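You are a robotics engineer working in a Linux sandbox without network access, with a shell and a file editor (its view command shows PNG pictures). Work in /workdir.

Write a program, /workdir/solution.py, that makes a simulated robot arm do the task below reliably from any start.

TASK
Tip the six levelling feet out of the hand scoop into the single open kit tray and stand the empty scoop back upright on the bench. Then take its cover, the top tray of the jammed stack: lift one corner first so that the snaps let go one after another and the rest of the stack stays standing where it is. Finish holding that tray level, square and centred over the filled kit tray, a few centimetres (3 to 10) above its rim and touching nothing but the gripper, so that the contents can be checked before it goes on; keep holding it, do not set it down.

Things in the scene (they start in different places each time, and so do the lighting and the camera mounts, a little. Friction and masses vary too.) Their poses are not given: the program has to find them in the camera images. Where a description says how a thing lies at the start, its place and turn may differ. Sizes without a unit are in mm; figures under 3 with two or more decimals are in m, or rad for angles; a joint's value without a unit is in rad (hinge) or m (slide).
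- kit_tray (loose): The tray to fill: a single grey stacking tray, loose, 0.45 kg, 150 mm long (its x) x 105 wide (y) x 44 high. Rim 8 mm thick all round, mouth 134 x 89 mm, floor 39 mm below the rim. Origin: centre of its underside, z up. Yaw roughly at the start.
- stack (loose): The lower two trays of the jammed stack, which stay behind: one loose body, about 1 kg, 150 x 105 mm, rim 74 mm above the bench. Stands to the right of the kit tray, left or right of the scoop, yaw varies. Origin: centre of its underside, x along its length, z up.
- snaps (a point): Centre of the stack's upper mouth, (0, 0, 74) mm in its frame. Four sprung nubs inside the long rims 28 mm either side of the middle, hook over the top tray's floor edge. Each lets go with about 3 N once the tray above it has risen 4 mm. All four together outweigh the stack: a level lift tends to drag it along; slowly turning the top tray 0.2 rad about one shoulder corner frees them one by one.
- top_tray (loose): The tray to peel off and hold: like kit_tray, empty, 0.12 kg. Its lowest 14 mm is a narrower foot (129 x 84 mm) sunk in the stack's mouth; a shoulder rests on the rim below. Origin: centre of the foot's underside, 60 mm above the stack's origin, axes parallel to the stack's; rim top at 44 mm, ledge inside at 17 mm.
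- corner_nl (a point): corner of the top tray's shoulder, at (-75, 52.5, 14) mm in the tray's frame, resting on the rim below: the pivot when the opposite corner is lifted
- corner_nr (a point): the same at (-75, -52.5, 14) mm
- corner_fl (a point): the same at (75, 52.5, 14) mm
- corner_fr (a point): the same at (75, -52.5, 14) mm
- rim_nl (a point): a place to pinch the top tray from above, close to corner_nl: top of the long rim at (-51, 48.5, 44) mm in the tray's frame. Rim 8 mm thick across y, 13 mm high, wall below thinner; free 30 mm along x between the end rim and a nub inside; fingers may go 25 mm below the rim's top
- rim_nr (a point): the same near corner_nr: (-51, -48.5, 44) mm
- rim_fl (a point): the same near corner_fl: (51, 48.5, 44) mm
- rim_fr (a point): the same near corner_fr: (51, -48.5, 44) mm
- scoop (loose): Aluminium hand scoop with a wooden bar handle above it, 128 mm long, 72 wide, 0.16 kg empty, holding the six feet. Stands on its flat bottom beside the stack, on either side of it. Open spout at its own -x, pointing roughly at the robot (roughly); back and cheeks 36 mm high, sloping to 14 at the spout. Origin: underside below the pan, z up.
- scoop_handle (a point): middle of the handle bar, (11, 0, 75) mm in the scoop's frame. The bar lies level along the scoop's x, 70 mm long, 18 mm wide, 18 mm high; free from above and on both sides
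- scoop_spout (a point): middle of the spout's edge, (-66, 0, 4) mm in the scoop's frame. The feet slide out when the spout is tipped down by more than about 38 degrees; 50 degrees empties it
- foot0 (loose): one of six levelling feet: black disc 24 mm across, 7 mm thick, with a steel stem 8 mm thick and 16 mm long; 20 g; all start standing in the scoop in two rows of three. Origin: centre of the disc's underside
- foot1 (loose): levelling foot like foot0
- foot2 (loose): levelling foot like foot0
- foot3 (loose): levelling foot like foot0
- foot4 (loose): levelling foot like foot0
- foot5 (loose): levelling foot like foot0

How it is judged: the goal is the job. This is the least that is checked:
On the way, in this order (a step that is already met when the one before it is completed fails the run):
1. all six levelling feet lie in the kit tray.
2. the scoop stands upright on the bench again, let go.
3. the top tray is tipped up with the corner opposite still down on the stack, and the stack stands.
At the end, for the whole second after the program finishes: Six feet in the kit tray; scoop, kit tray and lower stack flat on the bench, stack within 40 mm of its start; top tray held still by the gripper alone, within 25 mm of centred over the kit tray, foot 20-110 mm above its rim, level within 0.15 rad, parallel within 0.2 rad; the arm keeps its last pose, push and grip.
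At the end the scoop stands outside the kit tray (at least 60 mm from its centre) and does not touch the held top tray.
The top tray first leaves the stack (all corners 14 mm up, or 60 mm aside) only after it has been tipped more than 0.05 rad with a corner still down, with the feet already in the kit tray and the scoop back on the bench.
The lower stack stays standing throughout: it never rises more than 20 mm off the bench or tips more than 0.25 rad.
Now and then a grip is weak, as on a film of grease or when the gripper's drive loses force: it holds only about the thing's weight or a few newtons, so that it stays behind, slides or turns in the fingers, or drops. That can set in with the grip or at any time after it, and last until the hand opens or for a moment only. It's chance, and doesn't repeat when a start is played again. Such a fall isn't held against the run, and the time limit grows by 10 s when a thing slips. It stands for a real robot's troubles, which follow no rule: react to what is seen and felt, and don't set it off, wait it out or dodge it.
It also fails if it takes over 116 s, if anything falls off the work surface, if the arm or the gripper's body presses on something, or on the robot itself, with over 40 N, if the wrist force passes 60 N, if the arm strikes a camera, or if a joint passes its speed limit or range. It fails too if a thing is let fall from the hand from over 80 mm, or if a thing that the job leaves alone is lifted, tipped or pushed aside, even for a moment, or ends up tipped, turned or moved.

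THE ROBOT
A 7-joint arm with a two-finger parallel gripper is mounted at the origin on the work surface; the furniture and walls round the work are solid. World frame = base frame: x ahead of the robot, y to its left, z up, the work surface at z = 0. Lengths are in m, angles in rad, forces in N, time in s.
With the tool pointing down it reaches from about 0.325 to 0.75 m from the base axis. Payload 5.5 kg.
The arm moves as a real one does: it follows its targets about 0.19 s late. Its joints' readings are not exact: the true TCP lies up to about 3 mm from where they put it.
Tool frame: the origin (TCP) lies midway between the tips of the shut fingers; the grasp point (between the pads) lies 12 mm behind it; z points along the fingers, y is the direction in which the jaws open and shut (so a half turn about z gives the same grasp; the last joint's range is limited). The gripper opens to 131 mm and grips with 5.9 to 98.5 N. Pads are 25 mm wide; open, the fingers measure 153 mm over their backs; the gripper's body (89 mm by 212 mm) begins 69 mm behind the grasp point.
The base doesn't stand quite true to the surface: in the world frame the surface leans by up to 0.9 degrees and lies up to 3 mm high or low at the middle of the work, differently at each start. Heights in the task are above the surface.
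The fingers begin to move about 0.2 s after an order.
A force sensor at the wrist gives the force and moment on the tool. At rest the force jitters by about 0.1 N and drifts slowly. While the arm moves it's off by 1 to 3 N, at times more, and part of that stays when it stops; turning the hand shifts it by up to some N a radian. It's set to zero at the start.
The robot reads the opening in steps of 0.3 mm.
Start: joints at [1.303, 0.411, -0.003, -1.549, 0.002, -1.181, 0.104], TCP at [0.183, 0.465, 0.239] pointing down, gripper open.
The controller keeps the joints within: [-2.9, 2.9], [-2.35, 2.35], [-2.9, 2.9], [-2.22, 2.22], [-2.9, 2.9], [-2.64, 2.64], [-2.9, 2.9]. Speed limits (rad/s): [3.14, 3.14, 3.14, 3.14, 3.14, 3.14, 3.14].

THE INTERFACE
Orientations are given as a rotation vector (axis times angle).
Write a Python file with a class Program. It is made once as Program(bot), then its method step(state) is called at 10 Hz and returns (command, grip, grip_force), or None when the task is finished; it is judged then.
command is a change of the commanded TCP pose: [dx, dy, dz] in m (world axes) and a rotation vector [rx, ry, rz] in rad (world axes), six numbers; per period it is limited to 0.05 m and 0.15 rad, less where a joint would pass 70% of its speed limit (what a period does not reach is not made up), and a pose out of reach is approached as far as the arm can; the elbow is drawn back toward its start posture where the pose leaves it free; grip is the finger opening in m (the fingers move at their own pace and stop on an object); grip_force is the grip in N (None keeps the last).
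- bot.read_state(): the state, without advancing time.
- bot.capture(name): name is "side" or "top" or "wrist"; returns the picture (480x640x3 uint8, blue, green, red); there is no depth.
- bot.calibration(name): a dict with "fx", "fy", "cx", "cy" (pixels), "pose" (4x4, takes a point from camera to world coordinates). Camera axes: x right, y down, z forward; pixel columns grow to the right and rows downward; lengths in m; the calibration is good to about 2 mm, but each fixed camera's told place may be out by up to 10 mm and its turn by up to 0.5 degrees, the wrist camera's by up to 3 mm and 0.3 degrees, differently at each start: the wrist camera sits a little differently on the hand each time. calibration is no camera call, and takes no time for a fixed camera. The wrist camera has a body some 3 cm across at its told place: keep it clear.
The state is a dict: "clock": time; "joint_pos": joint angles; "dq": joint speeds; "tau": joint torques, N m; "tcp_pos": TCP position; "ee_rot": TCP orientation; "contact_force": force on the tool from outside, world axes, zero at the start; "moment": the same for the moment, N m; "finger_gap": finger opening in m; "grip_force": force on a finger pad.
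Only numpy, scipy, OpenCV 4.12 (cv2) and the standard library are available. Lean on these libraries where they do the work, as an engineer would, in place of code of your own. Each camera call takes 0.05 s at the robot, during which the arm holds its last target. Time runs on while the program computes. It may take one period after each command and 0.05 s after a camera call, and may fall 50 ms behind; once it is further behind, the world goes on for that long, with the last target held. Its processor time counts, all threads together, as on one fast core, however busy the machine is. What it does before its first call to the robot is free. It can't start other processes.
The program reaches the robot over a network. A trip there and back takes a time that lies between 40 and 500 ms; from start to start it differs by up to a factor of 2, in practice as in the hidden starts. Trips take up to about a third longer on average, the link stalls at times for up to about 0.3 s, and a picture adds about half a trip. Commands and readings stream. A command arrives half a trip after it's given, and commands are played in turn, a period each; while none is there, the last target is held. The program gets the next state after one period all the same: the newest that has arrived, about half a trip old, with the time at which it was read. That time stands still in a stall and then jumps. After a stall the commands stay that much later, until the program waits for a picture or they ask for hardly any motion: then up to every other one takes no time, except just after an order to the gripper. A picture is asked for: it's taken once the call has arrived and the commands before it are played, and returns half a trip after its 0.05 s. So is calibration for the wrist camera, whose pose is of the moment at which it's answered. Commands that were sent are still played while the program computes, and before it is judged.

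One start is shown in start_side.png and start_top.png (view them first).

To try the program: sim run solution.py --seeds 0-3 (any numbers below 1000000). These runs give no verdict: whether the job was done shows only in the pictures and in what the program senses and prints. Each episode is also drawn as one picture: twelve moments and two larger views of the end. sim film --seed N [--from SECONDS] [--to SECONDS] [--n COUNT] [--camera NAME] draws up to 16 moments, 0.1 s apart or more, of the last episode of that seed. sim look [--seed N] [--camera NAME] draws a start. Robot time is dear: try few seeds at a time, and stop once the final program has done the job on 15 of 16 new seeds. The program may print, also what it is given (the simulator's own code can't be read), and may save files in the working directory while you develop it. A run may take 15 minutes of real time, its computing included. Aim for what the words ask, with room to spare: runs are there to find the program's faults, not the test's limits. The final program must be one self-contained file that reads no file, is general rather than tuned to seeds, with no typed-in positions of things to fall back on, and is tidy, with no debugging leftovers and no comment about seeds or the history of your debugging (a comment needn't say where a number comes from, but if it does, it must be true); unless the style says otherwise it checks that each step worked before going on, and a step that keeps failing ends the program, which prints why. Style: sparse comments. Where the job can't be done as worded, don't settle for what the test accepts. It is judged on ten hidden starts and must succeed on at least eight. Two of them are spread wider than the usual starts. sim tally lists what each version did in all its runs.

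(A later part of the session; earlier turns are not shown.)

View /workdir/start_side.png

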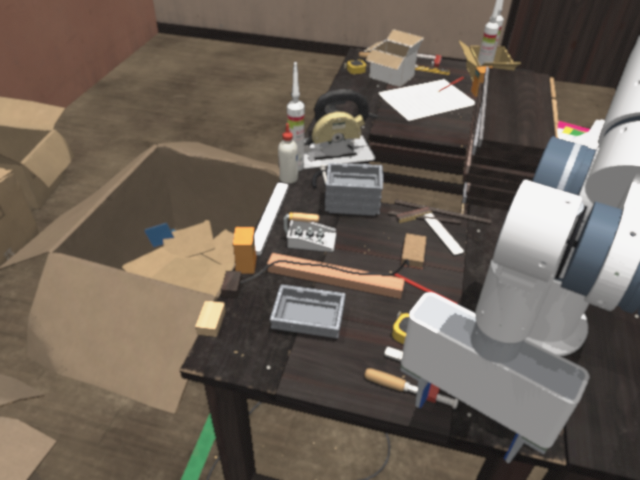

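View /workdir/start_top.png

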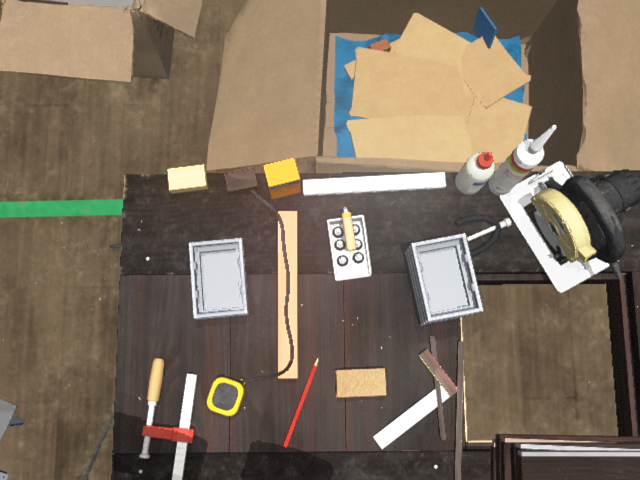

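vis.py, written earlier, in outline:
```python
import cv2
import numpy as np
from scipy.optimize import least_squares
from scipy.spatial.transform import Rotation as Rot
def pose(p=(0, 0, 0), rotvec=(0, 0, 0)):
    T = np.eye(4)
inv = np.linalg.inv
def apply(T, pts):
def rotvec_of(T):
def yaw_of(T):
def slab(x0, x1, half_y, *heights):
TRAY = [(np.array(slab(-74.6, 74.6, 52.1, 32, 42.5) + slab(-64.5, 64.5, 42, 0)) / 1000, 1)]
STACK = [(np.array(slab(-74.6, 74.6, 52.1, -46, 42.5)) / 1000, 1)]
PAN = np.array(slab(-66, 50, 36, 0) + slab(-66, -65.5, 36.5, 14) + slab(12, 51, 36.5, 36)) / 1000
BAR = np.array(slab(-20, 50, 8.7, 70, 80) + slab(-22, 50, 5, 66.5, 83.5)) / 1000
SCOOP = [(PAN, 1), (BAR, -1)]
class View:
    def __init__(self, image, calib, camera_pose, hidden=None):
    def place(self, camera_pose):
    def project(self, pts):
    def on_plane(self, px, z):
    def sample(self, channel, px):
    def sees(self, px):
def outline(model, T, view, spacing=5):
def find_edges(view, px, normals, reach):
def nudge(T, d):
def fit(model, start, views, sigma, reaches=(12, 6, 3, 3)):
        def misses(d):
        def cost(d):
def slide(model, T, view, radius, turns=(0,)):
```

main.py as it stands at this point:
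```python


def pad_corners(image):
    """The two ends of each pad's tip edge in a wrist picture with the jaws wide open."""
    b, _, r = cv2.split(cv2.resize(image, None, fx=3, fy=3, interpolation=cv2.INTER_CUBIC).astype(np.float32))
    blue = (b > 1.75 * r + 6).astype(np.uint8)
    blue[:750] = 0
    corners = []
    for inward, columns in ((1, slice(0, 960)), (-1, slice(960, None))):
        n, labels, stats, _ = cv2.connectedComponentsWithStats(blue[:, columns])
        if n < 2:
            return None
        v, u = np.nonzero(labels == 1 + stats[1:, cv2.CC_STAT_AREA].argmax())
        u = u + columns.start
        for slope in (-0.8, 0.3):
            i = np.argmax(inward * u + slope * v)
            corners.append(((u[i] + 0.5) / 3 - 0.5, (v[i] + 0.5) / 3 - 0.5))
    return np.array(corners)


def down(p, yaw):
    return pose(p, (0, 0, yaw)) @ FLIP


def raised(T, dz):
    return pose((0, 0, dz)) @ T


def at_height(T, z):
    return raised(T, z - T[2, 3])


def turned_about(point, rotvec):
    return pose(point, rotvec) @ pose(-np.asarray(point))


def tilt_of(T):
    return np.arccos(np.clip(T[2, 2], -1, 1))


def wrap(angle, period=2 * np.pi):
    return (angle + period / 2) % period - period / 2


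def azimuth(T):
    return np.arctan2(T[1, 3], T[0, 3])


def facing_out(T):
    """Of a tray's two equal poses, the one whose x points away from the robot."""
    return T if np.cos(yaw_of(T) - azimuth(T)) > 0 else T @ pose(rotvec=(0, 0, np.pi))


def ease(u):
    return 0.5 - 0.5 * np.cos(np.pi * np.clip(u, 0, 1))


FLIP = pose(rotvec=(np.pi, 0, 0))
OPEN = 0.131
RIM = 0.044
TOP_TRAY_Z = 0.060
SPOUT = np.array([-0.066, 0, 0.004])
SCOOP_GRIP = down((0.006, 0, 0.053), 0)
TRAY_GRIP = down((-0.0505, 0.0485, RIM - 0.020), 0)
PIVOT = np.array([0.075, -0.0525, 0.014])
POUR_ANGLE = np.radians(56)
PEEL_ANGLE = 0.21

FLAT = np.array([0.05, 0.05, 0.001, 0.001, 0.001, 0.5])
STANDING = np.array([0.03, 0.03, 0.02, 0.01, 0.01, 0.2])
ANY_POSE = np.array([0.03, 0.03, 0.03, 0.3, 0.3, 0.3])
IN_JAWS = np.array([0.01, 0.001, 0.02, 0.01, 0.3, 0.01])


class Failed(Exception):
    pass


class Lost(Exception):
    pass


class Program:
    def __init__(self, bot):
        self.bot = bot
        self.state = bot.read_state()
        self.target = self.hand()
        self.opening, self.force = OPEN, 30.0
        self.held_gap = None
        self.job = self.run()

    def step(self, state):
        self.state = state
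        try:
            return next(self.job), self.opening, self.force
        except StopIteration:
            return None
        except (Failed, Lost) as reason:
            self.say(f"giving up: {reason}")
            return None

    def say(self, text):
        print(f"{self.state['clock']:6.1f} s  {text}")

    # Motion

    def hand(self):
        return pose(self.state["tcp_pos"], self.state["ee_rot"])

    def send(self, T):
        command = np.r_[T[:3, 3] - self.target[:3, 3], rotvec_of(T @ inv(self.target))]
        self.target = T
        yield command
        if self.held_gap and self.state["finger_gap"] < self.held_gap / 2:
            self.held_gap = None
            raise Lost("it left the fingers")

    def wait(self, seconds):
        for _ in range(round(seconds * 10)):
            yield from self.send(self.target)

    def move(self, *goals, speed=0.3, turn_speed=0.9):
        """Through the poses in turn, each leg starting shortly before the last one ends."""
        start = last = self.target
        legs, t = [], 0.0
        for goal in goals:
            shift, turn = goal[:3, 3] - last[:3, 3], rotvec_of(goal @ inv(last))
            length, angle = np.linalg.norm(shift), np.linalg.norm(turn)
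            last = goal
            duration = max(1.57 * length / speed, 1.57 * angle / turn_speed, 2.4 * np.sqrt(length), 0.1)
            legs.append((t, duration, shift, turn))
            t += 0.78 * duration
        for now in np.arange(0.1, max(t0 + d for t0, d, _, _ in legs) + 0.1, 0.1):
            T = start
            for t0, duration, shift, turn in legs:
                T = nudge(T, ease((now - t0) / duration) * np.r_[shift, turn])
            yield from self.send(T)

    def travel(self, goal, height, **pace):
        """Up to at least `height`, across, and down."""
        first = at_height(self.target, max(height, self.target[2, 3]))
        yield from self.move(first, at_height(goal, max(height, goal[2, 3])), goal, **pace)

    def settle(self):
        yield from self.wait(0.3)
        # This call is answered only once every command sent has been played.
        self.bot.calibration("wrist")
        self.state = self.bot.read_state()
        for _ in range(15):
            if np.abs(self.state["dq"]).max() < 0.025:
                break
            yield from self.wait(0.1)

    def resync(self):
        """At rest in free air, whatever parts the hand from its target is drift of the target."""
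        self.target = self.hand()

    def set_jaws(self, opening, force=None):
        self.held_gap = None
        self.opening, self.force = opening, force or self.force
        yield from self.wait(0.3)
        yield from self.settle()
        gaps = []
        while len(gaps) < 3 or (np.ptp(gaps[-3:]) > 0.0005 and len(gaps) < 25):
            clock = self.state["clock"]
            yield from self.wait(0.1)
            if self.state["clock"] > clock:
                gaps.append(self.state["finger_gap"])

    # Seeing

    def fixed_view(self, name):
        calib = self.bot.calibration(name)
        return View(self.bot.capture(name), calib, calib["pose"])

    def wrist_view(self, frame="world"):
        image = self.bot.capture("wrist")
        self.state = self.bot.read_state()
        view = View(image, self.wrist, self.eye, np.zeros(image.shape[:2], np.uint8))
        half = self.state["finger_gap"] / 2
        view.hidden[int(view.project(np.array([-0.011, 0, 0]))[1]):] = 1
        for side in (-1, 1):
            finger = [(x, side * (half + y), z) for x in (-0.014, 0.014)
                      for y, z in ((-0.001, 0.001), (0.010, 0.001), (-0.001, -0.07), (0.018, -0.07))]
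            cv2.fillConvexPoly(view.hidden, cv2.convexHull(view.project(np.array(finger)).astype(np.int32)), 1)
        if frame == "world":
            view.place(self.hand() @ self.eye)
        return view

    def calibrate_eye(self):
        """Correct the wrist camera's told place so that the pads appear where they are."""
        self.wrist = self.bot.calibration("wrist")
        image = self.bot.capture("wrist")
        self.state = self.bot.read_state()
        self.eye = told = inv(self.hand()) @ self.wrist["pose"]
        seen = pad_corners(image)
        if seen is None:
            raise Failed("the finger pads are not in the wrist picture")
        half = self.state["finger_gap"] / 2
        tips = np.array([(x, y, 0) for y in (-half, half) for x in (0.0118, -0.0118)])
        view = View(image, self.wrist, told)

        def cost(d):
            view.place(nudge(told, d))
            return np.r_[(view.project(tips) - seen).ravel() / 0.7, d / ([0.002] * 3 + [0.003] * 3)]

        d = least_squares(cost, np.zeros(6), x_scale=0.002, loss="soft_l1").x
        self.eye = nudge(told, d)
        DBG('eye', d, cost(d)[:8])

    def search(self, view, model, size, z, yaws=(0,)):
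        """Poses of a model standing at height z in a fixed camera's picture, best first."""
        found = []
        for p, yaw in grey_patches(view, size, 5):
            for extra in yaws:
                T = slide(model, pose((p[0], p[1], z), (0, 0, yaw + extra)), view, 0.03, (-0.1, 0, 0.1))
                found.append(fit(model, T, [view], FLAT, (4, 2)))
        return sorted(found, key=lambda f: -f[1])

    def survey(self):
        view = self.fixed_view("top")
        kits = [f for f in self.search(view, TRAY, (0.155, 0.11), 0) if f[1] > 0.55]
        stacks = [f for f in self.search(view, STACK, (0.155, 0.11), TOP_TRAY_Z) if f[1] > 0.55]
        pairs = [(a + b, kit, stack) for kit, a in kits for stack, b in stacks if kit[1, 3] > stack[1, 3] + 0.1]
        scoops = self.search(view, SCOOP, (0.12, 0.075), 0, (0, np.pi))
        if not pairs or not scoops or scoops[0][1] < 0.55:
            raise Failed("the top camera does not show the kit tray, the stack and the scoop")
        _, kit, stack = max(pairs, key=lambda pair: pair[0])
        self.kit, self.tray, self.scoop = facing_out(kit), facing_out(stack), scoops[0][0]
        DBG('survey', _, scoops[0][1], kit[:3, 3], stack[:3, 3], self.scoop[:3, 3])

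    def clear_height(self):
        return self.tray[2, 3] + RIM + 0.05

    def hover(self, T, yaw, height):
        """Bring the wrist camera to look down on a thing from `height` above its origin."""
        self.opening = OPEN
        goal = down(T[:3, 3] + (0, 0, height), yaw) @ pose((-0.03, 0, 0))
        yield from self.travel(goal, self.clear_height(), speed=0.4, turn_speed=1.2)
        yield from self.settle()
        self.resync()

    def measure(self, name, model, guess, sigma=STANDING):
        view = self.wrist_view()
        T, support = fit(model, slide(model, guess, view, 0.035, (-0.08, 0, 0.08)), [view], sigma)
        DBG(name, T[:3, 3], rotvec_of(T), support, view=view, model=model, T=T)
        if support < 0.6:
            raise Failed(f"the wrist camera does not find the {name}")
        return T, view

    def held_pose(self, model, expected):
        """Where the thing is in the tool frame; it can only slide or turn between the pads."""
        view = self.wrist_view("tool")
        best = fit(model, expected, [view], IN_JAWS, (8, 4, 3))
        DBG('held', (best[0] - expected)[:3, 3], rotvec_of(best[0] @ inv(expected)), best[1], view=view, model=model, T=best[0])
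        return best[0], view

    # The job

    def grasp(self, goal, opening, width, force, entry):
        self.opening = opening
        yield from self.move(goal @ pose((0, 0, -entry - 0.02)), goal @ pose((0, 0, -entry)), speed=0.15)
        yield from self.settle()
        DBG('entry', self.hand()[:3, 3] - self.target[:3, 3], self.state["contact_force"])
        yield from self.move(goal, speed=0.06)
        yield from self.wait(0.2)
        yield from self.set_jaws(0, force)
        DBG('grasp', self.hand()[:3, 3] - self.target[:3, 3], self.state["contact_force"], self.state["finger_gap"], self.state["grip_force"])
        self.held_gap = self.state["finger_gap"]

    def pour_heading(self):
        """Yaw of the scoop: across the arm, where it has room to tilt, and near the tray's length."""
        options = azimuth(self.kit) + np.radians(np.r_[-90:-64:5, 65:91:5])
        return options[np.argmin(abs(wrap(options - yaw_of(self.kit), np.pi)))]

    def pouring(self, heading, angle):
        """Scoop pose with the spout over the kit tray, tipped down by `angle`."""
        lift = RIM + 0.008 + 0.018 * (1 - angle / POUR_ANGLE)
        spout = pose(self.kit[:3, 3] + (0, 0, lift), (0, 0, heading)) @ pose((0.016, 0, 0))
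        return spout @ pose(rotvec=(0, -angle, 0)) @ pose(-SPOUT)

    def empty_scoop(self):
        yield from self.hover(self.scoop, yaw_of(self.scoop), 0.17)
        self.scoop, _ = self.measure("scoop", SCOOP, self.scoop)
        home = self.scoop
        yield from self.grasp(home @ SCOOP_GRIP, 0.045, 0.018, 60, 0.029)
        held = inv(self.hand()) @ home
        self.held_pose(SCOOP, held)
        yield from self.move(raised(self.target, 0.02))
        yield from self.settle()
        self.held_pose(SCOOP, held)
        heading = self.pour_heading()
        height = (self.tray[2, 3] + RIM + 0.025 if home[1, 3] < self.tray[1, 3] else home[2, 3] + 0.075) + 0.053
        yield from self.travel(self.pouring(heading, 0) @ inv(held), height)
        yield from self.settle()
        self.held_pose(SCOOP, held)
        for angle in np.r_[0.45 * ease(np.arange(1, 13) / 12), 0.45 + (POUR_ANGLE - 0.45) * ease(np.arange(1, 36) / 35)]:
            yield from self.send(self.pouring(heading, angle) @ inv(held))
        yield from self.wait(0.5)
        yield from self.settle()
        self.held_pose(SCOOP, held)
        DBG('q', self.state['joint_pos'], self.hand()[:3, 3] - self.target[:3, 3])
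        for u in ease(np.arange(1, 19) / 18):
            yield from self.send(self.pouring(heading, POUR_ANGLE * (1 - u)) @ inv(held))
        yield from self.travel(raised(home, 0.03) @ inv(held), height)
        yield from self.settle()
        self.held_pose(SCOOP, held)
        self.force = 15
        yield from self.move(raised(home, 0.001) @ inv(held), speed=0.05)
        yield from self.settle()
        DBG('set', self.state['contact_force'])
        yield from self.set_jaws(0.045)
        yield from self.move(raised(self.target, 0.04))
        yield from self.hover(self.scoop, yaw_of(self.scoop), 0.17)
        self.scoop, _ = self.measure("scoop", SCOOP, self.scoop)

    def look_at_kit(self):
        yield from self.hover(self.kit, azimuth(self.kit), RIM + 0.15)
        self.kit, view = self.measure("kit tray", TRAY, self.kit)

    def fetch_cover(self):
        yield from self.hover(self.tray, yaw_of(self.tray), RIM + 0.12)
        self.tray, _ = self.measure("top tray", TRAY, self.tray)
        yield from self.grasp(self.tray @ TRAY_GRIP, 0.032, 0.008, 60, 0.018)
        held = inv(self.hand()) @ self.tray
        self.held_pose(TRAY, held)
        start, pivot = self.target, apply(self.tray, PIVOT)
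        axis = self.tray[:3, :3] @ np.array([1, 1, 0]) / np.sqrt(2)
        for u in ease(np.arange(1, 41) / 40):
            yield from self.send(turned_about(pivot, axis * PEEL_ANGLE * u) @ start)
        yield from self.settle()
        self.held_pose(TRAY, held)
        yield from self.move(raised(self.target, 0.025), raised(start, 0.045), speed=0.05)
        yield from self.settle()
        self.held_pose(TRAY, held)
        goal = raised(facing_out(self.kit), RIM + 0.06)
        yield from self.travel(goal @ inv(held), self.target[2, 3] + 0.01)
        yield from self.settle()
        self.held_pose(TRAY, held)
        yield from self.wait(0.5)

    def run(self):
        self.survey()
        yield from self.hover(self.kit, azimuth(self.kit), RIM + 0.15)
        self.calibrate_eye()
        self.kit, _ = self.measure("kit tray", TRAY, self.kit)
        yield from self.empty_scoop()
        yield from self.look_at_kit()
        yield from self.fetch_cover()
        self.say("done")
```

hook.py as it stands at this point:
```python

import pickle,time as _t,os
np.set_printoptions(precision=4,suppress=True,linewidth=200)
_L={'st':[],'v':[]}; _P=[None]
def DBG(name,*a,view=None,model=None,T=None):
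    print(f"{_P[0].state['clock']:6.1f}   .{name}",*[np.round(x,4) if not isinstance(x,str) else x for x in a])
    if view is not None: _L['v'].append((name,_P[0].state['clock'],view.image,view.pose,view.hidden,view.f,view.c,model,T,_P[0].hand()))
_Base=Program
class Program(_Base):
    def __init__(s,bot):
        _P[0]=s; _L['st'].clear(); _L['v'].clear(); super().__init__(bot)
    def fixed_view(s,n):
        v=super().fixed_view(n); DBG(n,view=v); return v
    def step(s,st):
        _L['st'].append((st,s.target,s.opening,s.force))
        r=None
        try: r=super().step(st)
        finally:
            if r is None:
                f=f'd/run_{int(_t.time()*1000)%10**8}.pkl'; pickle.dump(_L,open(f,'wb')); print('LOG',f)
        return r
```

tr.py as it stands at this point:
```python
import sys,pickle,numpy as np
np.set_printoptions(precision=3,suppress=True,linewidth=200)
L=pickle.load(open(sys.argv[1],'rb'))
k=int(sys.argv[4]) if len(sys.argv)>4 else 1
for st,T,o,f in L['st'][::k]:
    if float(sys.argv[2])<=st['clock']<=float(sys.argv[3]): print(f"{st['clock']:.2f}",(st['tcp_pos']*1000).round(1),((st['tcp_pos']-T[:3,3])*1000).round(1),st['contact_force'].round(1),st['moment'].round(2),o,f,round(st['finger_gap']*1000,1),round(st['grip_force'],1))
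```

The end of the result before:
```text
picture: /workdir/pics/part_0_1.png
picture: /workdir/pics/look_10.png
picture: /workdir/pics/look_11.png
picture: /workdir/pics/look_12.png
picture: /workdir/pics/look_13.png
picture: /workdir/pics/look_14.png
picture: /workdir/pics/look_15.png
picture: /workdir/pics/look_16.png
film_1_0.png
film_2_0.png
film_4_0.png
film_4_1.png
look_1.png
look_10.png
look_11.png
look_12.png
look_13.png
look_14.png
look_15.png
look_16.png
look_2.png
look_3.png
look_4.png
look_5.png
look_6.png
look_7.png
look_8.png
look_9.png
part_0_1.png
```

```bash
cd /workdir; python3 -c "
import cv2,numpy as np
I=[cv2.imread(f'pics/look_{i}.png')[240:380] for i in [7,9,10,11,12,13,14,15,16]]
p=cv2.imread('pics/part_0_1.png');print(p.shape)
I.append(cv2.resize(p,(640,int(640*p.shape[0]/p.shape[1]))))
cv2.imwrite('m.png',cv2.resize(np.vstack(I),None,fx=1.5,fy=1.3))"
```

View /workdir/m.png

```text
(450, 1200, 3)
```

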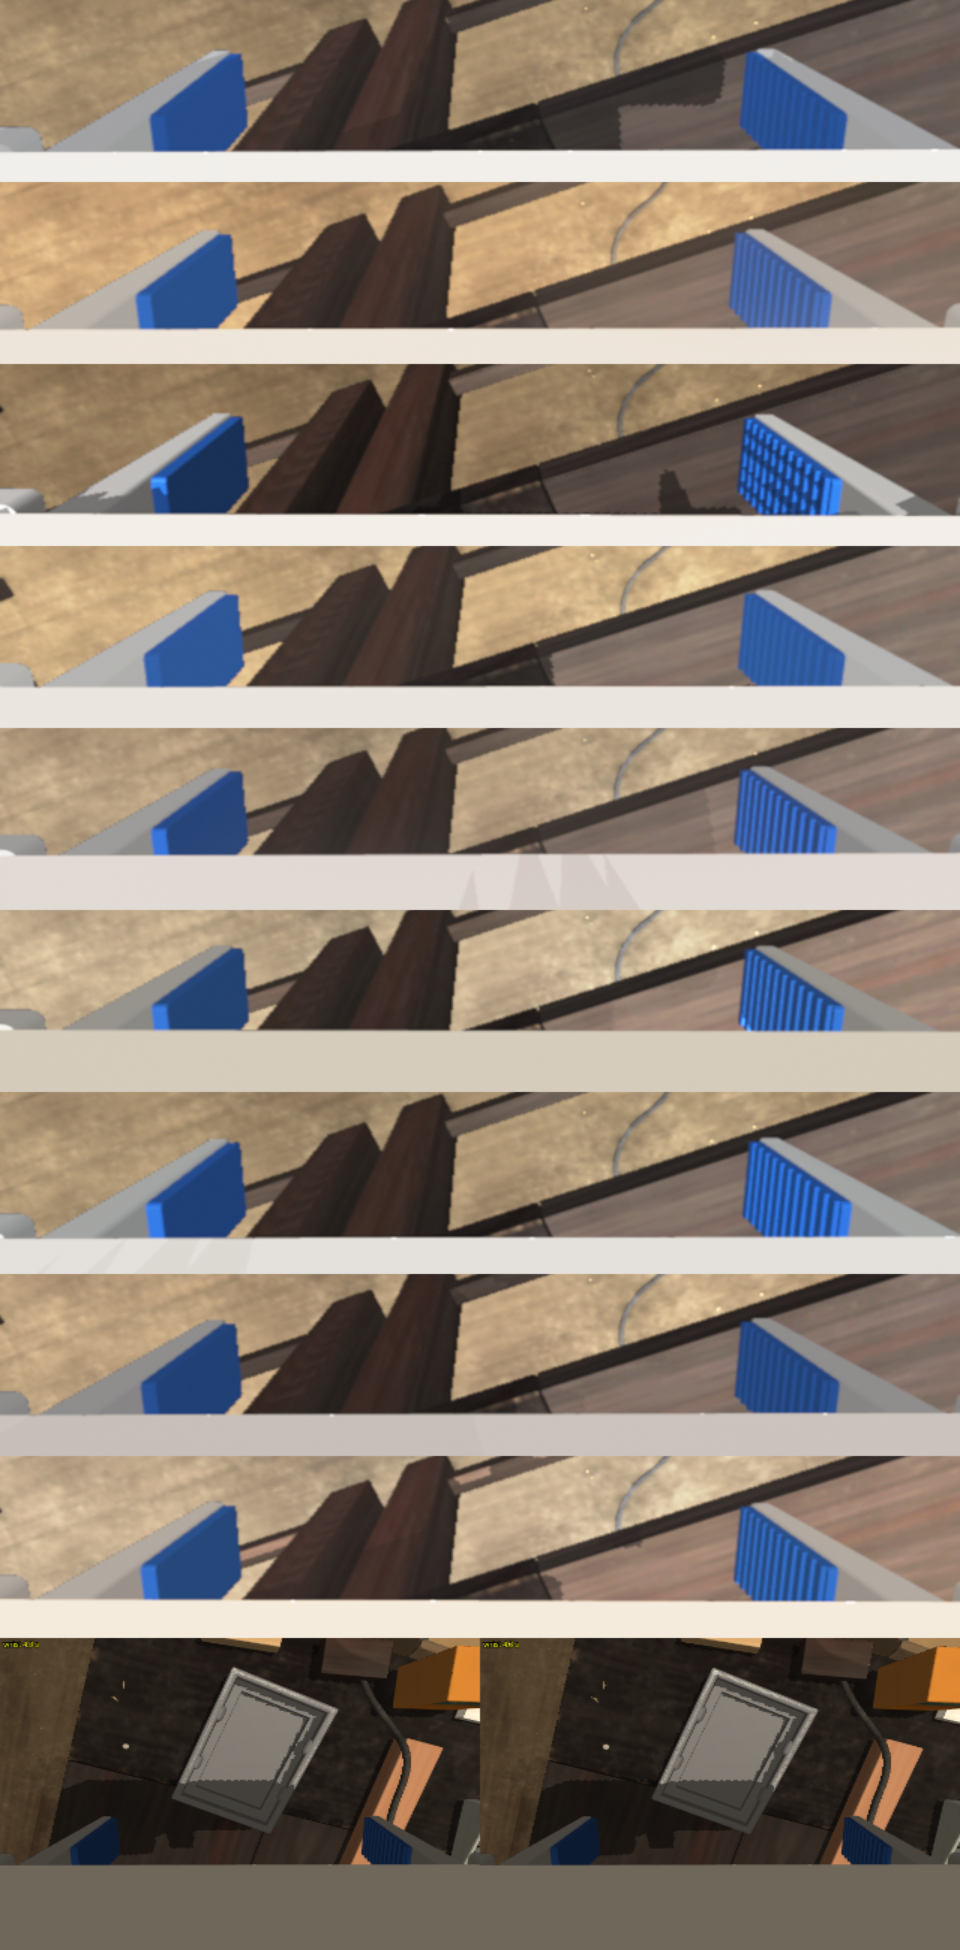

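```bash
cd /workdir; cat > t2.py <<'E'
from vis import *
def pad_corners(image):
    """The corner of each pad's tip nearest the camera, in a wrist picture with the jaws wide open."""
    top, zoom = 250, 3
    strip = cv2.resize(image[top:350].astype(np.float32), None, fx=zoom, fy=zoom)
    blue = cv2.morphologyEx(strip[..., 0] - strip[..., 2], cv2.MORPH_CLOSE, np.ones((9, 9)))
    corners = []
    for inward, first in ((1, 80 * zoom), (-1, 440 * zoom)):
        part = blue[:, first:first + 120 * zoom]
        level = 0.25 * np.percentile(part, 92)
        n, labels, stats, _ = cv2.connectedComponentsWithStats((part > max(level, 8)).astype(np.uint8))
        if n < 2:
            return None
        v, u = np.nonzero(labels == 1 + stats[1:, cv2.CC_STAT_AREA].argmax())
        rows = np.arange(v.min() + 4 * zoom, min(v.min() + 40 * zoom, v.max()))
        if len(rows) < 20 * zoom:
            return None
        edge = np.polyfit(rows, [inward * np.max(inward * u[v == row]) for row in rows], 1)
        corners.append((np.array([first + np.polyval(edge, v.min()), v.min()]) + 0.5) / zoom + (-0.5, top - 0.5))
    return np.array(corners)
o=[]
for f in [f'pics/look_{i}.png' for i in [7,9,10,11,12,13,14,15,16]]+['d/w2.png','d/w9.png','d/w6.png']:
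    im=cv2.imread(f);c=pad_corners(im);print(c.ravel().round(1))
    r=[]
    for p in c:
        x,y=np.round(p).astype(int)-12;a=cv2.resize(im[y:y+25,x:x+25],None,fx=8,fy=8,interpolation=cv2.INTER_NEAREST)
        cv2.circle(a,tuple(((p-(x,y)+.5)*8).astype(int).tolist()),3,(0,0,255),-1);r.append(a)
    o.append(np.hstack(r))
cv2.imwrite('m.png',np.vstack([np.hstack(o[i:i+3]) for i in range(0,12,3)]))
E
python3 t2.py
```

View /workdir/m.png

```text
[160.2 280.7 497.1 279.3]
[152.9 279.7 490.  278.7]
[160.7 280.  496.1 280.7]
[157.  276.7 496.1 276. ]
[160.1 273.  493.4 271.3]
[160.9 269.  496.7 269.3]
[158.8 278.  499.2 277.3]
[155.7 277.3 493.8 275.7]
[156.  277.7 493.8 278.3]
[162.2 280.7 495.5 279.3]
[162.7 280.3 495.4 279.3]
[162.  279.7 497.1 280. ]
```

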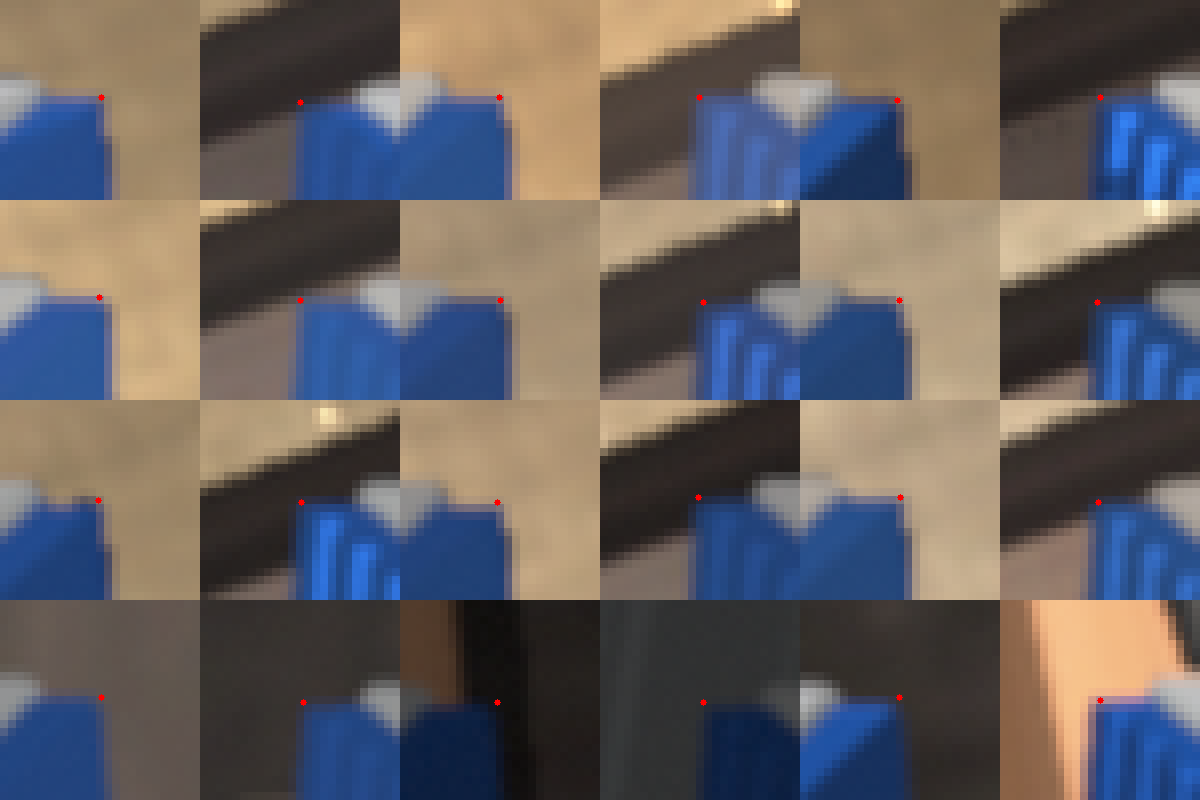

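```bash
cd /workdir; python3 - <<'E'
import re
s=open('main.py').read(); t=open('t2.py').read()
new=t[t.index('def pad_corners'):t.index('o=[]')]
s=s[:s.index('def pad_corners')]+new+'\n\n'+s[s.index('def down('):]
s=s.replace("tips = np.array([(x, y, 0) for y in (-half, half) for x in (0.0118, -0.0118)])","tips = np.array([(0.0117, -half, 0), (0.0117, half, 0)])")
s=s.replace(', loss="soft_l1"','').replace("cost(d)[:8]","cost(d)[:4]")
s=s.replace('''        self.scoop, _ = self.measure("scoop", SCOOP, self.scoop)
        home = self.scoop
        yield from self.grasp(home @ SCOOP_GRIP, 0.045, 0.018, 60, 0.029)
        held = inv(self.hand()) @ home
        self.held_pose(SCOOP, held)
        yield from self.move(raised(self.target, 0.02))
''','''        self.scoop, _ = self.measure("scoop", SCOOP, self.scoop)
        home = pose(self.scoop[:3, 3], (0, 0, yaw_of(self.scoop)))
        yield from self.grasp(home @ SCOOP_GRIP, 0.045, 0.018, 20, 0.045)
        held = inv(self.hand()) @ home
        yield from self.move(raised(self.target, 0.004))
        self.force = 60
        yield from self.move(raised(self.target, 0.016))
''').replace("raised(home, 0.001)","raised(home, 0.0025)").replace("0.032, 0.008, 60, 0.018","0.032, 0.008, 60, 0.035")
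s=s.replace('''        yield from self.move(goal @ pose((0, 0, -entry - 0.02)), goal @ pose((0, 0, -entry)), speed=0.15)
        yield from self.settle()
        DBG('entry', self.hand()[:3, 3] - self.target[:3, 3], self.state["contact_force"])
''','''        yield from self.move(goal @ pose((0, 0, -entry - 0.01)), speed=0.2)
        yield from self.wait(0.3)
''').replace('''        held = inv(self.hand()) @ self.tray
        self.held_pose(TRAY, held)
''','''        held = inv(self.hand()) @ self.tray
''').replace("best[1], view=view","best[1], self.state['contact_force'], self.state['grip_force'], view=view")
s=s.replace('''        if self.held_gap and self.state["finger_gap"]''','''        if self.held_gap and self.state["finger_gap"]''')
open('main.py','w').write(s)
E
cat > hook.py <<'E'

import pickle,time as _t,os
np.set_printoptions(precision=4,suppress=True,linewidth=200)
_P=[None,None]
def _dump(x):
    with open(_P[1],'ab') as f: pickle.dump(x,f)
def DBG(name,*a,view=None,model=None,T=None):
    print(f"{_P[0].state['clock']:6.1f}   .{name}",*[np.round(x,4) if not isinstance(x,str) else x for x in a])
    if view is not None: _dump(('v',(name,_P[0].state['clock'],view.image,view.pose,view.hidden,view.f,view.c,model,T,_P[0].hand())))
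_Base=Program
class Program(_Base):
    def __init__(s,bot):
        _P[0]=s; _P[1]=f'd/r{int(_t.time()*100)%10**7}_{os.getpid()%100}.pkl'; print('LOG',_P[1]); super().__init__(bot)
    def fixed_view(s,n):
        v=super().fixed_view(n); DBG(n,view=v); return v
    def step(s,st):
        _dump(('st',(st,s.target,s.opening,s.force)))
        return super().step(st)
E
cat > ld.py <<'E'
import pickle
def load(p):
    L={'v':[],'st':[]}
    with open(p,'rb') as f:
        while 1:
            try: k,x=pickle.load(f); L[k].append(x)
            except EOFError: return L
E
sed -i "s/pickle.load(open(sys.argv\[1\],'rb'))/__import__('ld').load(sys.argv[1])/" show.py tr.py
cat vis.py main.py hook.py > dev.py; sim run dev.py --seeds 1-6
```

```text
seed 1: ran (59.46 s, 0.29 s of it while the program computed)
  peaks (forces smoothed over 0.04 s; joint_speed as a share of its limit): {'wrist_N': 18.63, 'joint_speed': 0.36}
  printed:
    LOG d/r2016283_17.pkl
       0.0   .top
       0.0   .survey 1.9821 0.9565 [0.5742 0.174  0.    ] [ 0.5475 -0.2759  0.0601] [ 0.5412 -0.1108  0.    ]
       4.5   .eye [ 0.0016  0.0022  0.0016 -0.0008  0.0009 -0.001 ] [ 0.1833  0.0926 -0.0308 -0.2227]
       5.0   .kit tray [0.5823 0.164  0.0004] [ 0.0009  0.0027 -0.1161] 1.0
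       7.8   .scoop [ 0.5515 -0.1216  0.0008] [ 0.0021 -0.0105  0.2292] 0.8411
      11.9   .grasp [-0.0005 -0.0009 -0.0008] [-5.0115  1.4587 12.0621] 0.0178 19.9979
      13.7   .held [-0.      0.0003 -0.0006] [0.0025 0.0006 0.0002] 0.6891 [-3.1728 -0.4789 -2.8996] 60.0005
      17.7   .held [ 0.0001  0.0004 -0.0004] [ 0.0027  0.006  -0.0001] 0.7034 [-5.3251  2.5412 -2.8927] 60.0015
      24.3   .held [-0.0011  0.0004 -0.    ] [ 0.0009 -0.0177  0.0005] 0.7949 [-6.2658  3.3242 -4.02  ] 59.9998
      24.3   .q [ 1.1772  1.157  -0.5862 -1.617  -0.6596 -0.7409  2.2898] [-0.0002 -0.0009 -0.0003]
      29.9   .held [-0.001   0.0004 -0.0008] [ 0.0009 -0.0148 -0.0022] 0.8205 [-2.9835 -0.6052 -1.3769] 59.9992
      31.6   .set [-3.4523 -0.3187 -1.9627]
      35.7   .scoop [ 0.5519 -0.1228  0.0023] [ 0.0009 -0.0201  0.225 ] 1.0
      38.4   .kit tray [0.5821 0.1641 0.0001] [ 0.0016  0.0048 -0.1164] 1.0
      41.8   .top tray [ 0.5568 -0.2891  0.0601] [0.0031 0.0043 0.0544] 0.9815
      45.6   .grasp [-0.     -0.0006 -0.0001] [-4.0696  1.5911  5.7717] 0.0076 59.9879
      50.9   .held [-0.0002 -0.0003 -0.0004] [-0.001  -0.0038 -0.0055] 0.981 [-3.784   1.9383  0.4354] 60.0067
      53.4   .held [-0.     -0.     -0.0003] [-0.0001 -0.0086 -0.0022] 1.0 [-3.7413 -0.3708 -1.0694] 59.9996
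      57.3   .held [ 0.      0.     -0.0002] [ 0.0001 -0.0135 -0.0025] 1.0 [-4.2066  0.0973 -1.3392] 60.0
      57.8 s  done
seed 2: ran (55.67 s, 0.25 s of it while the program computed)
  peaks (forces smoothed over 0.04 s; joint_speed as a share of its limit): {'wrist_N': 19.32, 'joint_speed': 0.35}
  printed:
    LOG d/r2016283_20.pkl
       0.0   .top
       0.0   .survey 2.0 0.8222 [0.5632 0.2281 0.0001] [ 0.5179 -0.2553  0.0601] [ 0.5526 -0.1073  0.0001]
       3.9   .eye [ 0.0019  0.0004 -0.0006 -0.0002  0.0007 -0.0001] [-0.1025 -0.0492  0.1268 -0.0702]
       4.3   .kit tray [0.5545 0.2241 0.0038] [ 0.0012 -0.0002 -0.692 ] 1.0
       7.0   .scoop [ 0.5488 -0.1096  0.0036] [ 0.0061 -0.0142 -0.208 ] 0.7632
      11.0   .grasp [-0.0021 -0.0005 -0.0011] [-4.0946  2.3313 18.2627] 0.0178 19.9193
      12.6   .held [-0.0009  0.0003  0.0026] [0.0059 0.0245 0.0002] 0.7719 [-1.2156 -0.9839 -2.5356] 59.9735
      15.7   .held [-0.0009  0.0004  0.0016] [ 0.0054  0.0058 -0.0011] 0.7241 [-1.7012 -0.1125 -2.2252] 59.9747
      22.1   .held [-0.0018  0.0008  0.0026] [ 0.0013 -0.0015  0.0001] 0.8534 [-2.2297 -0.034  -1.4868] 59.9997
      22.1   .q [ 1.2952  1.1351 -0.5751 -1.6434 -0.676  -0.7462  2.305 ] [-0.0016 -0.0004  0.0001]
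      27.0   .held [-0.0016  0.0008  0.0025] [-0.0001  0.0105  0.0011] 0.8087 [-1.4267 -0.6409 -1.0879] 60.0002
      28.6   .set [-1.1727 -0.9028 -1.0113]
      32.4   .scoop [ 0.5457 -0.1112  0.0026] [ 0.0069 -0.0247 -0.2094] 1.0
      35.2   .kit tray [0.5546 0.2241 0.004 ] [ 0.0018 -0.0011 -0.6923] 1.0
      38.3   .top tray [ 0.5109 -0.258   0.0582] [-0.0002 -0.0027 -0.1081] 1.0
      42.1   .grasp [-0.0001 -0.0002 -0.    ] [-1.6542  0.2108  6.373 ] 0.0076 59.9628
      47.2   .held [0.0001 0.0002 0.0003] [ 0.0009  0.0103 -0.0016] 1.0 [-1.0529 -0.5248 -1.2187] 59.9772
      49.5   .held [0.0001 0.0002 0.0003] [ 0.0009  0.0075 -0.0004] 1.0 [-1.0598 -0.7466 -1.1356] 59.9776
      53.6   .held [ 0.0001  0.0002 -0.0003] [0.001  0.0053 0.0003] 1.0 [-1.7611 -0.2309 -0.7662] 59.9766
      54.1 s  done
seed 3: ran (60.95 s, 0.28 s of it while the program computed)
  peaks (forces smoothed over 0.04 s; joint_speed as a share of its limit): {'wrist_N': 24.63, 'joint_speed': 0.37}
  printed:
    LOG d/r2016283_23.pkl
       0.0   .top
       0.0   .survey 1.963 0.8667 [ 0.4957  0.2424 -0.    ] [ 0.5032 -0.2913  0.06  ] [ 0.5404 -0.1225  0.0001]
       4.1   .eye [ 0.0001  0.0007  0.0012 -0.0005  0.0002  0.0008] [ 0.1301 -0.2183 -0.0858  0.1947]
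       4.8   .kit tray [0.4969 0.2512 0.0005] [-0.0002 -0.0047 -0.1415] 1.0
       7.9   .scoop [ 0.544  -0.1136  0.0017] [ 0.004  -0.0135  0.0447] 0.6908
      12.0   .grasp [-0.0015 -0.0004 -0.0006] [-2.9141  1.661  17.8182] 0.0178 19.9864
      13.9   .held [ 0.0001 -0.      0.0018] [0.0033 0.0255 0.0002] 0.7241 [ 0.2711 -1.2502 -3.2783] 59.9984
      17.6   .held [ 0.0001 -0.      0.0017] [0.0035 0.02   0.0016] 0.6983 [ 0.0197 -1.5528 -3.1756] 59.9991
      24.3   .held [-0.0009  0.0002  0.0022] [0.0007 0.0071 0.0014] 0.8462 [-0.2463 -1.3031 -1.2465] 60.0003
      24.3   .q [ 1.4786  1.1484 -0.6347 -1.7439 -0.6166 -0.6815  2.331 ] [-0.001  -0.0005  0.0003]
      29.6   .held [-0.0007  0.0001  0.0017] [0.0022 0.0101 0.0007] 0.839 [ 0.5898 -1.1011 -1.6556] 59.9999
      31.2   .set [ 0.3547 -1.3282 -1.5408]
      35.4   .scoop [ 0.5426 -0.1145  0.001 ] [ 0.0048 -0.0258  0.0368] 0.9404
      38.5   .kit tray [0.4971 0.2512 0.0007] [-0.0005 -0.0084 -0.1413] 1.0
      42.4   .top tray [ 0.502  -0.2823  0.0574] [ 0.0014 -0.0059 -0.1191] 0.9938
      46.5   .grasp [-0.0004 -0.0003  0.0004] [-0.1987  0.3321  8.5516] 0.0076 59.9995
      51.9   .held [-0.     -0.0001  0.0006] [-0.0004  0.0148 -0.0003] 0.9895 [ 0.2224 -1.1351 -1.1053] 59.9994
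      54.5   .held [ 0.     -0.0001  0.001 ] [-0.0003  0.0033  0.0021] 1.0 [ 0.6264 -1.4189 -0.8755] 59.9994
      58.8   .held [0.     0.     0.0009] [ 0.0001 -0.0027  0.0025] 1.0 [ 0.2131 -1.3146 -1.2809] 59.9982
      59.3 s  done
seed 4: ran (55.63 s, 0.38 s of it while the program computed)
  peaks (forces smoothed over 0.04 s; joint_speed as a share of its limit): {'wrist_N': 24.46, 'joint_speed': 0.38}
  printed:
    LOG d/r2016286_24.pkl
       0.0   .top
       0.0   .survey 2.0 0.9556 [ 0.4746  0.1816 -0.0001] [ 0.514  -0.1121  0.0599] [ 0.547 -0.268  0.   ]
       3.8   .eye [-0.0001  0.0005 -0.0016 -0.0008 -0.0002  0.0018] [-0.1297 -0.4355  0.1653  0.4654]
       4.3   .kit tray [0.4814 0.1804 0.0031] [-0.0014  0.0019 -0.7417] 1.0
       7.3   .scoop [ 0.5594 -0.2693  0.0052] [-0.001  -0.0103  0.0724] 0.8766
      11.2   .grasp [-0.0012 -0.0003 -0.0005] [-2.2223  5.6995 15.7168] 0.0178 19.9733
      12.7   .held [0.0014 0.0001 0.0053] [-0.0033 -0.0092 -0.0012] 0.6975 [ 0.1626  2.7914 -2.4463] 59.9968
      16.5   .held [0.0011 0.0002 0.005 ] [-0.0028 -0.0139 -0.0036] 0.6639 [ 1.5957  3.9454 -2.0756] 59.9969
      22.8   .held [ 0.0012 -0.0002  0.0061] [ 0.0014 -0.0124 -0.0011] 0.8235 [ 1.8398  4.2945 -3.5233] 60.0007
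      22.8   .q [ 1.4648  1.1395 -0.6695 -1.8468 -0.5762 -0.6416  2.3587] [-0.0007 -0.0004  0.0007]
      28.7   .held [ 0.0005 -0.0001  0.0053] [-0.0008 -0.0213  0.0002] 0.8487 [ 0.088   2.714  -1.0183] 60.0001
      30.1   .set [-2.2796  6.21   21.7721]
      33.7   .scoop [ 0.5616 -0.2702  0.0053] [-0.0011 -0.0168  0.0717] 1.0
      37.0   .kit tray [0.4812 0.1806 0.0031] [-0.0024  0.0029 -0.7418] 1.0
      39.5   .top tray [ 0.5246 -0.1142  0.063 ] [ 0.0003  0.0044 -0.0223] 1.0
      43.3   .grasp [ 0.0004 -0.0008  0.0001] [0.1286 3.8935 2.653 ] 0.0076 59.9946
      48.3   .held [ 0.      0.     -0.0006] [ 0.0001 -0.0056 -0.0056] 1.0 [0.8543 2.9637 0.1399] 59.9949
      50.6   .held [ 0.      0.0001 -0.0003] [ 0.0004 -0.0049 -0.0039] 0.78 [ 0.3918  2.8008 -0.8426] 59.999
      53.6   .held [ 0.      0.0001 -0.0004] [ 0.0004 -0.0118 -0.0018] 1.0 [ 2.3951  4.4369 -0.2287] 60.0005
      54.1 s  done
seed 5: ran (64.29 s, 0.25 s of it while the program computed)
  peaks (forces smoothed over 0.04 s; joint_speed as a share of its limit): {'wrist_N': 19.73, 'joint_speed': 0.38}
  printed:
    LOG d/r2025791_54.pkl
       0.0   .top
       0.0   .survey 2.0 1.0 [ 0.5088  0.2183 -0.0001] [ 0.5665 -0.1086  0.0599] [ 0.5518 -0.2513  0.    ]
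       4.4   .eye [-0.0015 -0.0003  0.0005  0.0005 -0.0006 -0.0011] [ 0.0739  0.3179 -0.0927 -0.2244]
       5.1   .kit tray [0.5086 0.2208 0.0031] [ 0.0012 -0.0021  1.6123] 1.0
       8.5   .scoop [ 0.5577 -0.2503 -0.0004] [ 0.0076 -0.012  -0.0352] 0.8882
      12.6   .grasp [-0.0011 -0.0004 -0.0008] [-0.0759  2.1385 16.1302] 0.0178 19.974
      14.4   .held [ 0.001  -0.0004  0.0012] [0.0076 0.0085 0.0011] 0.7563 [ 2.4425 -0.8884 -2.4281] 59.9971
      19.6   .held [ 0.001  -0.0004  0.0007] [0.0063 0.0055 0.002 ] 0.6218 [-0.3635 -0.8066 -2.7576] 59.9959
      26.1   .held [ 0.0002 -0.0002  0.0021] [0.0039 0.0065 0.0028] 0.839 [-0.29   -4.7841 -1.9614] 59.9994
      26.1   .q [-0.3763  0.7597  0.4052 -1.6397  0.7998 -1.0915 -2.1797] [-0.0006 -0.0005  0.0003]
      33.2   .held [ 0.0004 -0.0001  0.0015] [ 0.0037 -0.0012  0.0015] 0.8571 [ 2.4748 -0.935  -1.8343] 60.0
      35.0   .set [ 2.2459 -0.5378 -0.2934]
      39.3   .scoop [ 0.5582 -0.2516 -0.0007] [ 0.0097 -0.0195 -0.0316] 1.0
      42.8   .kit tray [0.5087 0.2202 0.0037] [ 0.0026 -0.0032  1.6107] 1.0
      45.8   .top tray [ 0.5704 -0.1072  0.0579] [ 0.0003 -0.0006  0.1254] 1.0
      49.8   .grasp [ 0.0003 -0.0007 -0.    ] [1.0884 0.0894 3.2195] 0.0076 59.9722
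      55.2   .held [ 0.      0.0002 -0.0001] [ 0.001   0.002  -0.0014] 0.6484 [ 2.0883  0.0573 -0.3195] 7.5629
      57.8   .held [-0.      0.0002  0.0018] [0.0007 0.0079 0.0011] 0.5684 [ 2.1023 -0.6528 -0.9003] 59.9996
      62.1   .held [-0.0001 -0.0004  0.0005] [-0.0017  0.0189 -0.0009] 0.9789 [-0.7481 -0.8343 -1.016 ] 59.9998
      62.6 s  done
seed 6: ran (56.18 s, 0.31 s of it while the program computed)
  peaks (forces smoothed over 0.04 s; joint_speed as a share of its limit): {'wrist_N': 18.02, 'joint_speed': 0.34}
  printed:
    LOG d/r2026051_62.pkl
       0.0   .top
       0.0   .survey 2.0 0.9318 [0.5745 0.2258 0.    ] [ 0.5064 -0.1238  0.0599] [ 0.5281 -0.2946 -0.    ]
       3.8   .eye [ 0.0003 -0.      0.0019 -0.0002  0.0004  0.001 ] [ 0.1636 -0.2507 -0.1666  0.2029]
       4.1   .kit tray [0.5753 0.2286 0.0042] [ 0.0003  0.0025 -0.1178] 0.9866
       7.2   .scoop [ 0.5304 -0.2887  0.0042] [ 0.0045 -0.0119  0.084 ] 0.9145
      11.1   .grasp [-0.0008 -0.0004 -0.0008] [ 0.4442 -0.423  13.1347] 0.0178 19.9986
      12.6   .held [-0.0007  0.0001 -0.0005] [ 0.0015 -0.003  -0.0001] 0.7627 [ 1.7391 -2.9361 -2.4464] 60.0002
      16.9   .held [-0.0007  0.0001 -0.0001] [0.0027 0.0007 0.0009] 0.7034 [ 0.8669 -4.9148 -2.4397] 60.0005
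      23.3   .held [-0.0021  0.0003  0.0007] [ 0.0001 -0.0183  0.0001] 0.8362 [ 0.8787 -4.7258  1.6943] 60.0003
      23.3   .q [ 1.2401  1.1366 -0.5458 -1.5872 -0.7052 -0.7766  2.2942] [-0.0005 -0.0005 -0.0001]
      29.3   .held [-0.002   0.0001 -0.0002] [ 0.0012 -0.0206  0.0006] 0.8376 [ 1.7138 -2.4552 -1.9438] 60.0002
      30.8   .set [ 1.8129 -2.7209 -1.3926]
      34.3   .scoop [ 0.5273 -0.2891  0.0048] [ 0.0025 -0.0186  0.0728] 1.0
      37.6   .kit tray [0.575  0.2288 0.0042] [ 0.0007  0.0049 -0.1178] 0.9864
      40.0   .top tray [ 0.505  -0.1193  0.0631] [0.0004 0.0049 0.2333] 1.0
      43.9   .grasp [-0.0006 -0.0009 -0.0013] [ 2.8182 -0.6715  5.8933] 0.0076 59.9884
      48.8   .held [ 0.0001  0.0003 -0.0001] [ 0.0011 -0.0076 -0.0017] 1.0 [ 1.5323 -1.3985 -1.1397] 59.9916
      50.9   .held [0.0001 0.0003 0.    ] [ 0.0012 -0.0056 -0.0022] 0.75 [ 2.0214 -1.858  -1.0159] 59.9982
      54.2   .held [0.0001 0.0003 0.0001] [ 0.0014 -0.0071 -0.0015] 1.0 [ 1.8794 -2.9062 -1.294 ] 59.9975
      54.7 s  done
seed 1 drawn, picture: /workdir/pics/film_10_1.png
seed 2 drawn, picture: /workdir/pics/film_10_2.png
seed 3 drawn, picture: /workdir/pics/film_10_3.png
seed 4 drawn, picture: /workdir/pics/film_10_4.png
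seed 5 drawn, picture: /workdir/pics/film_10_5.png
seed 6 drawn, picture: /workdir/pics/film_10_6.png
6 run
```

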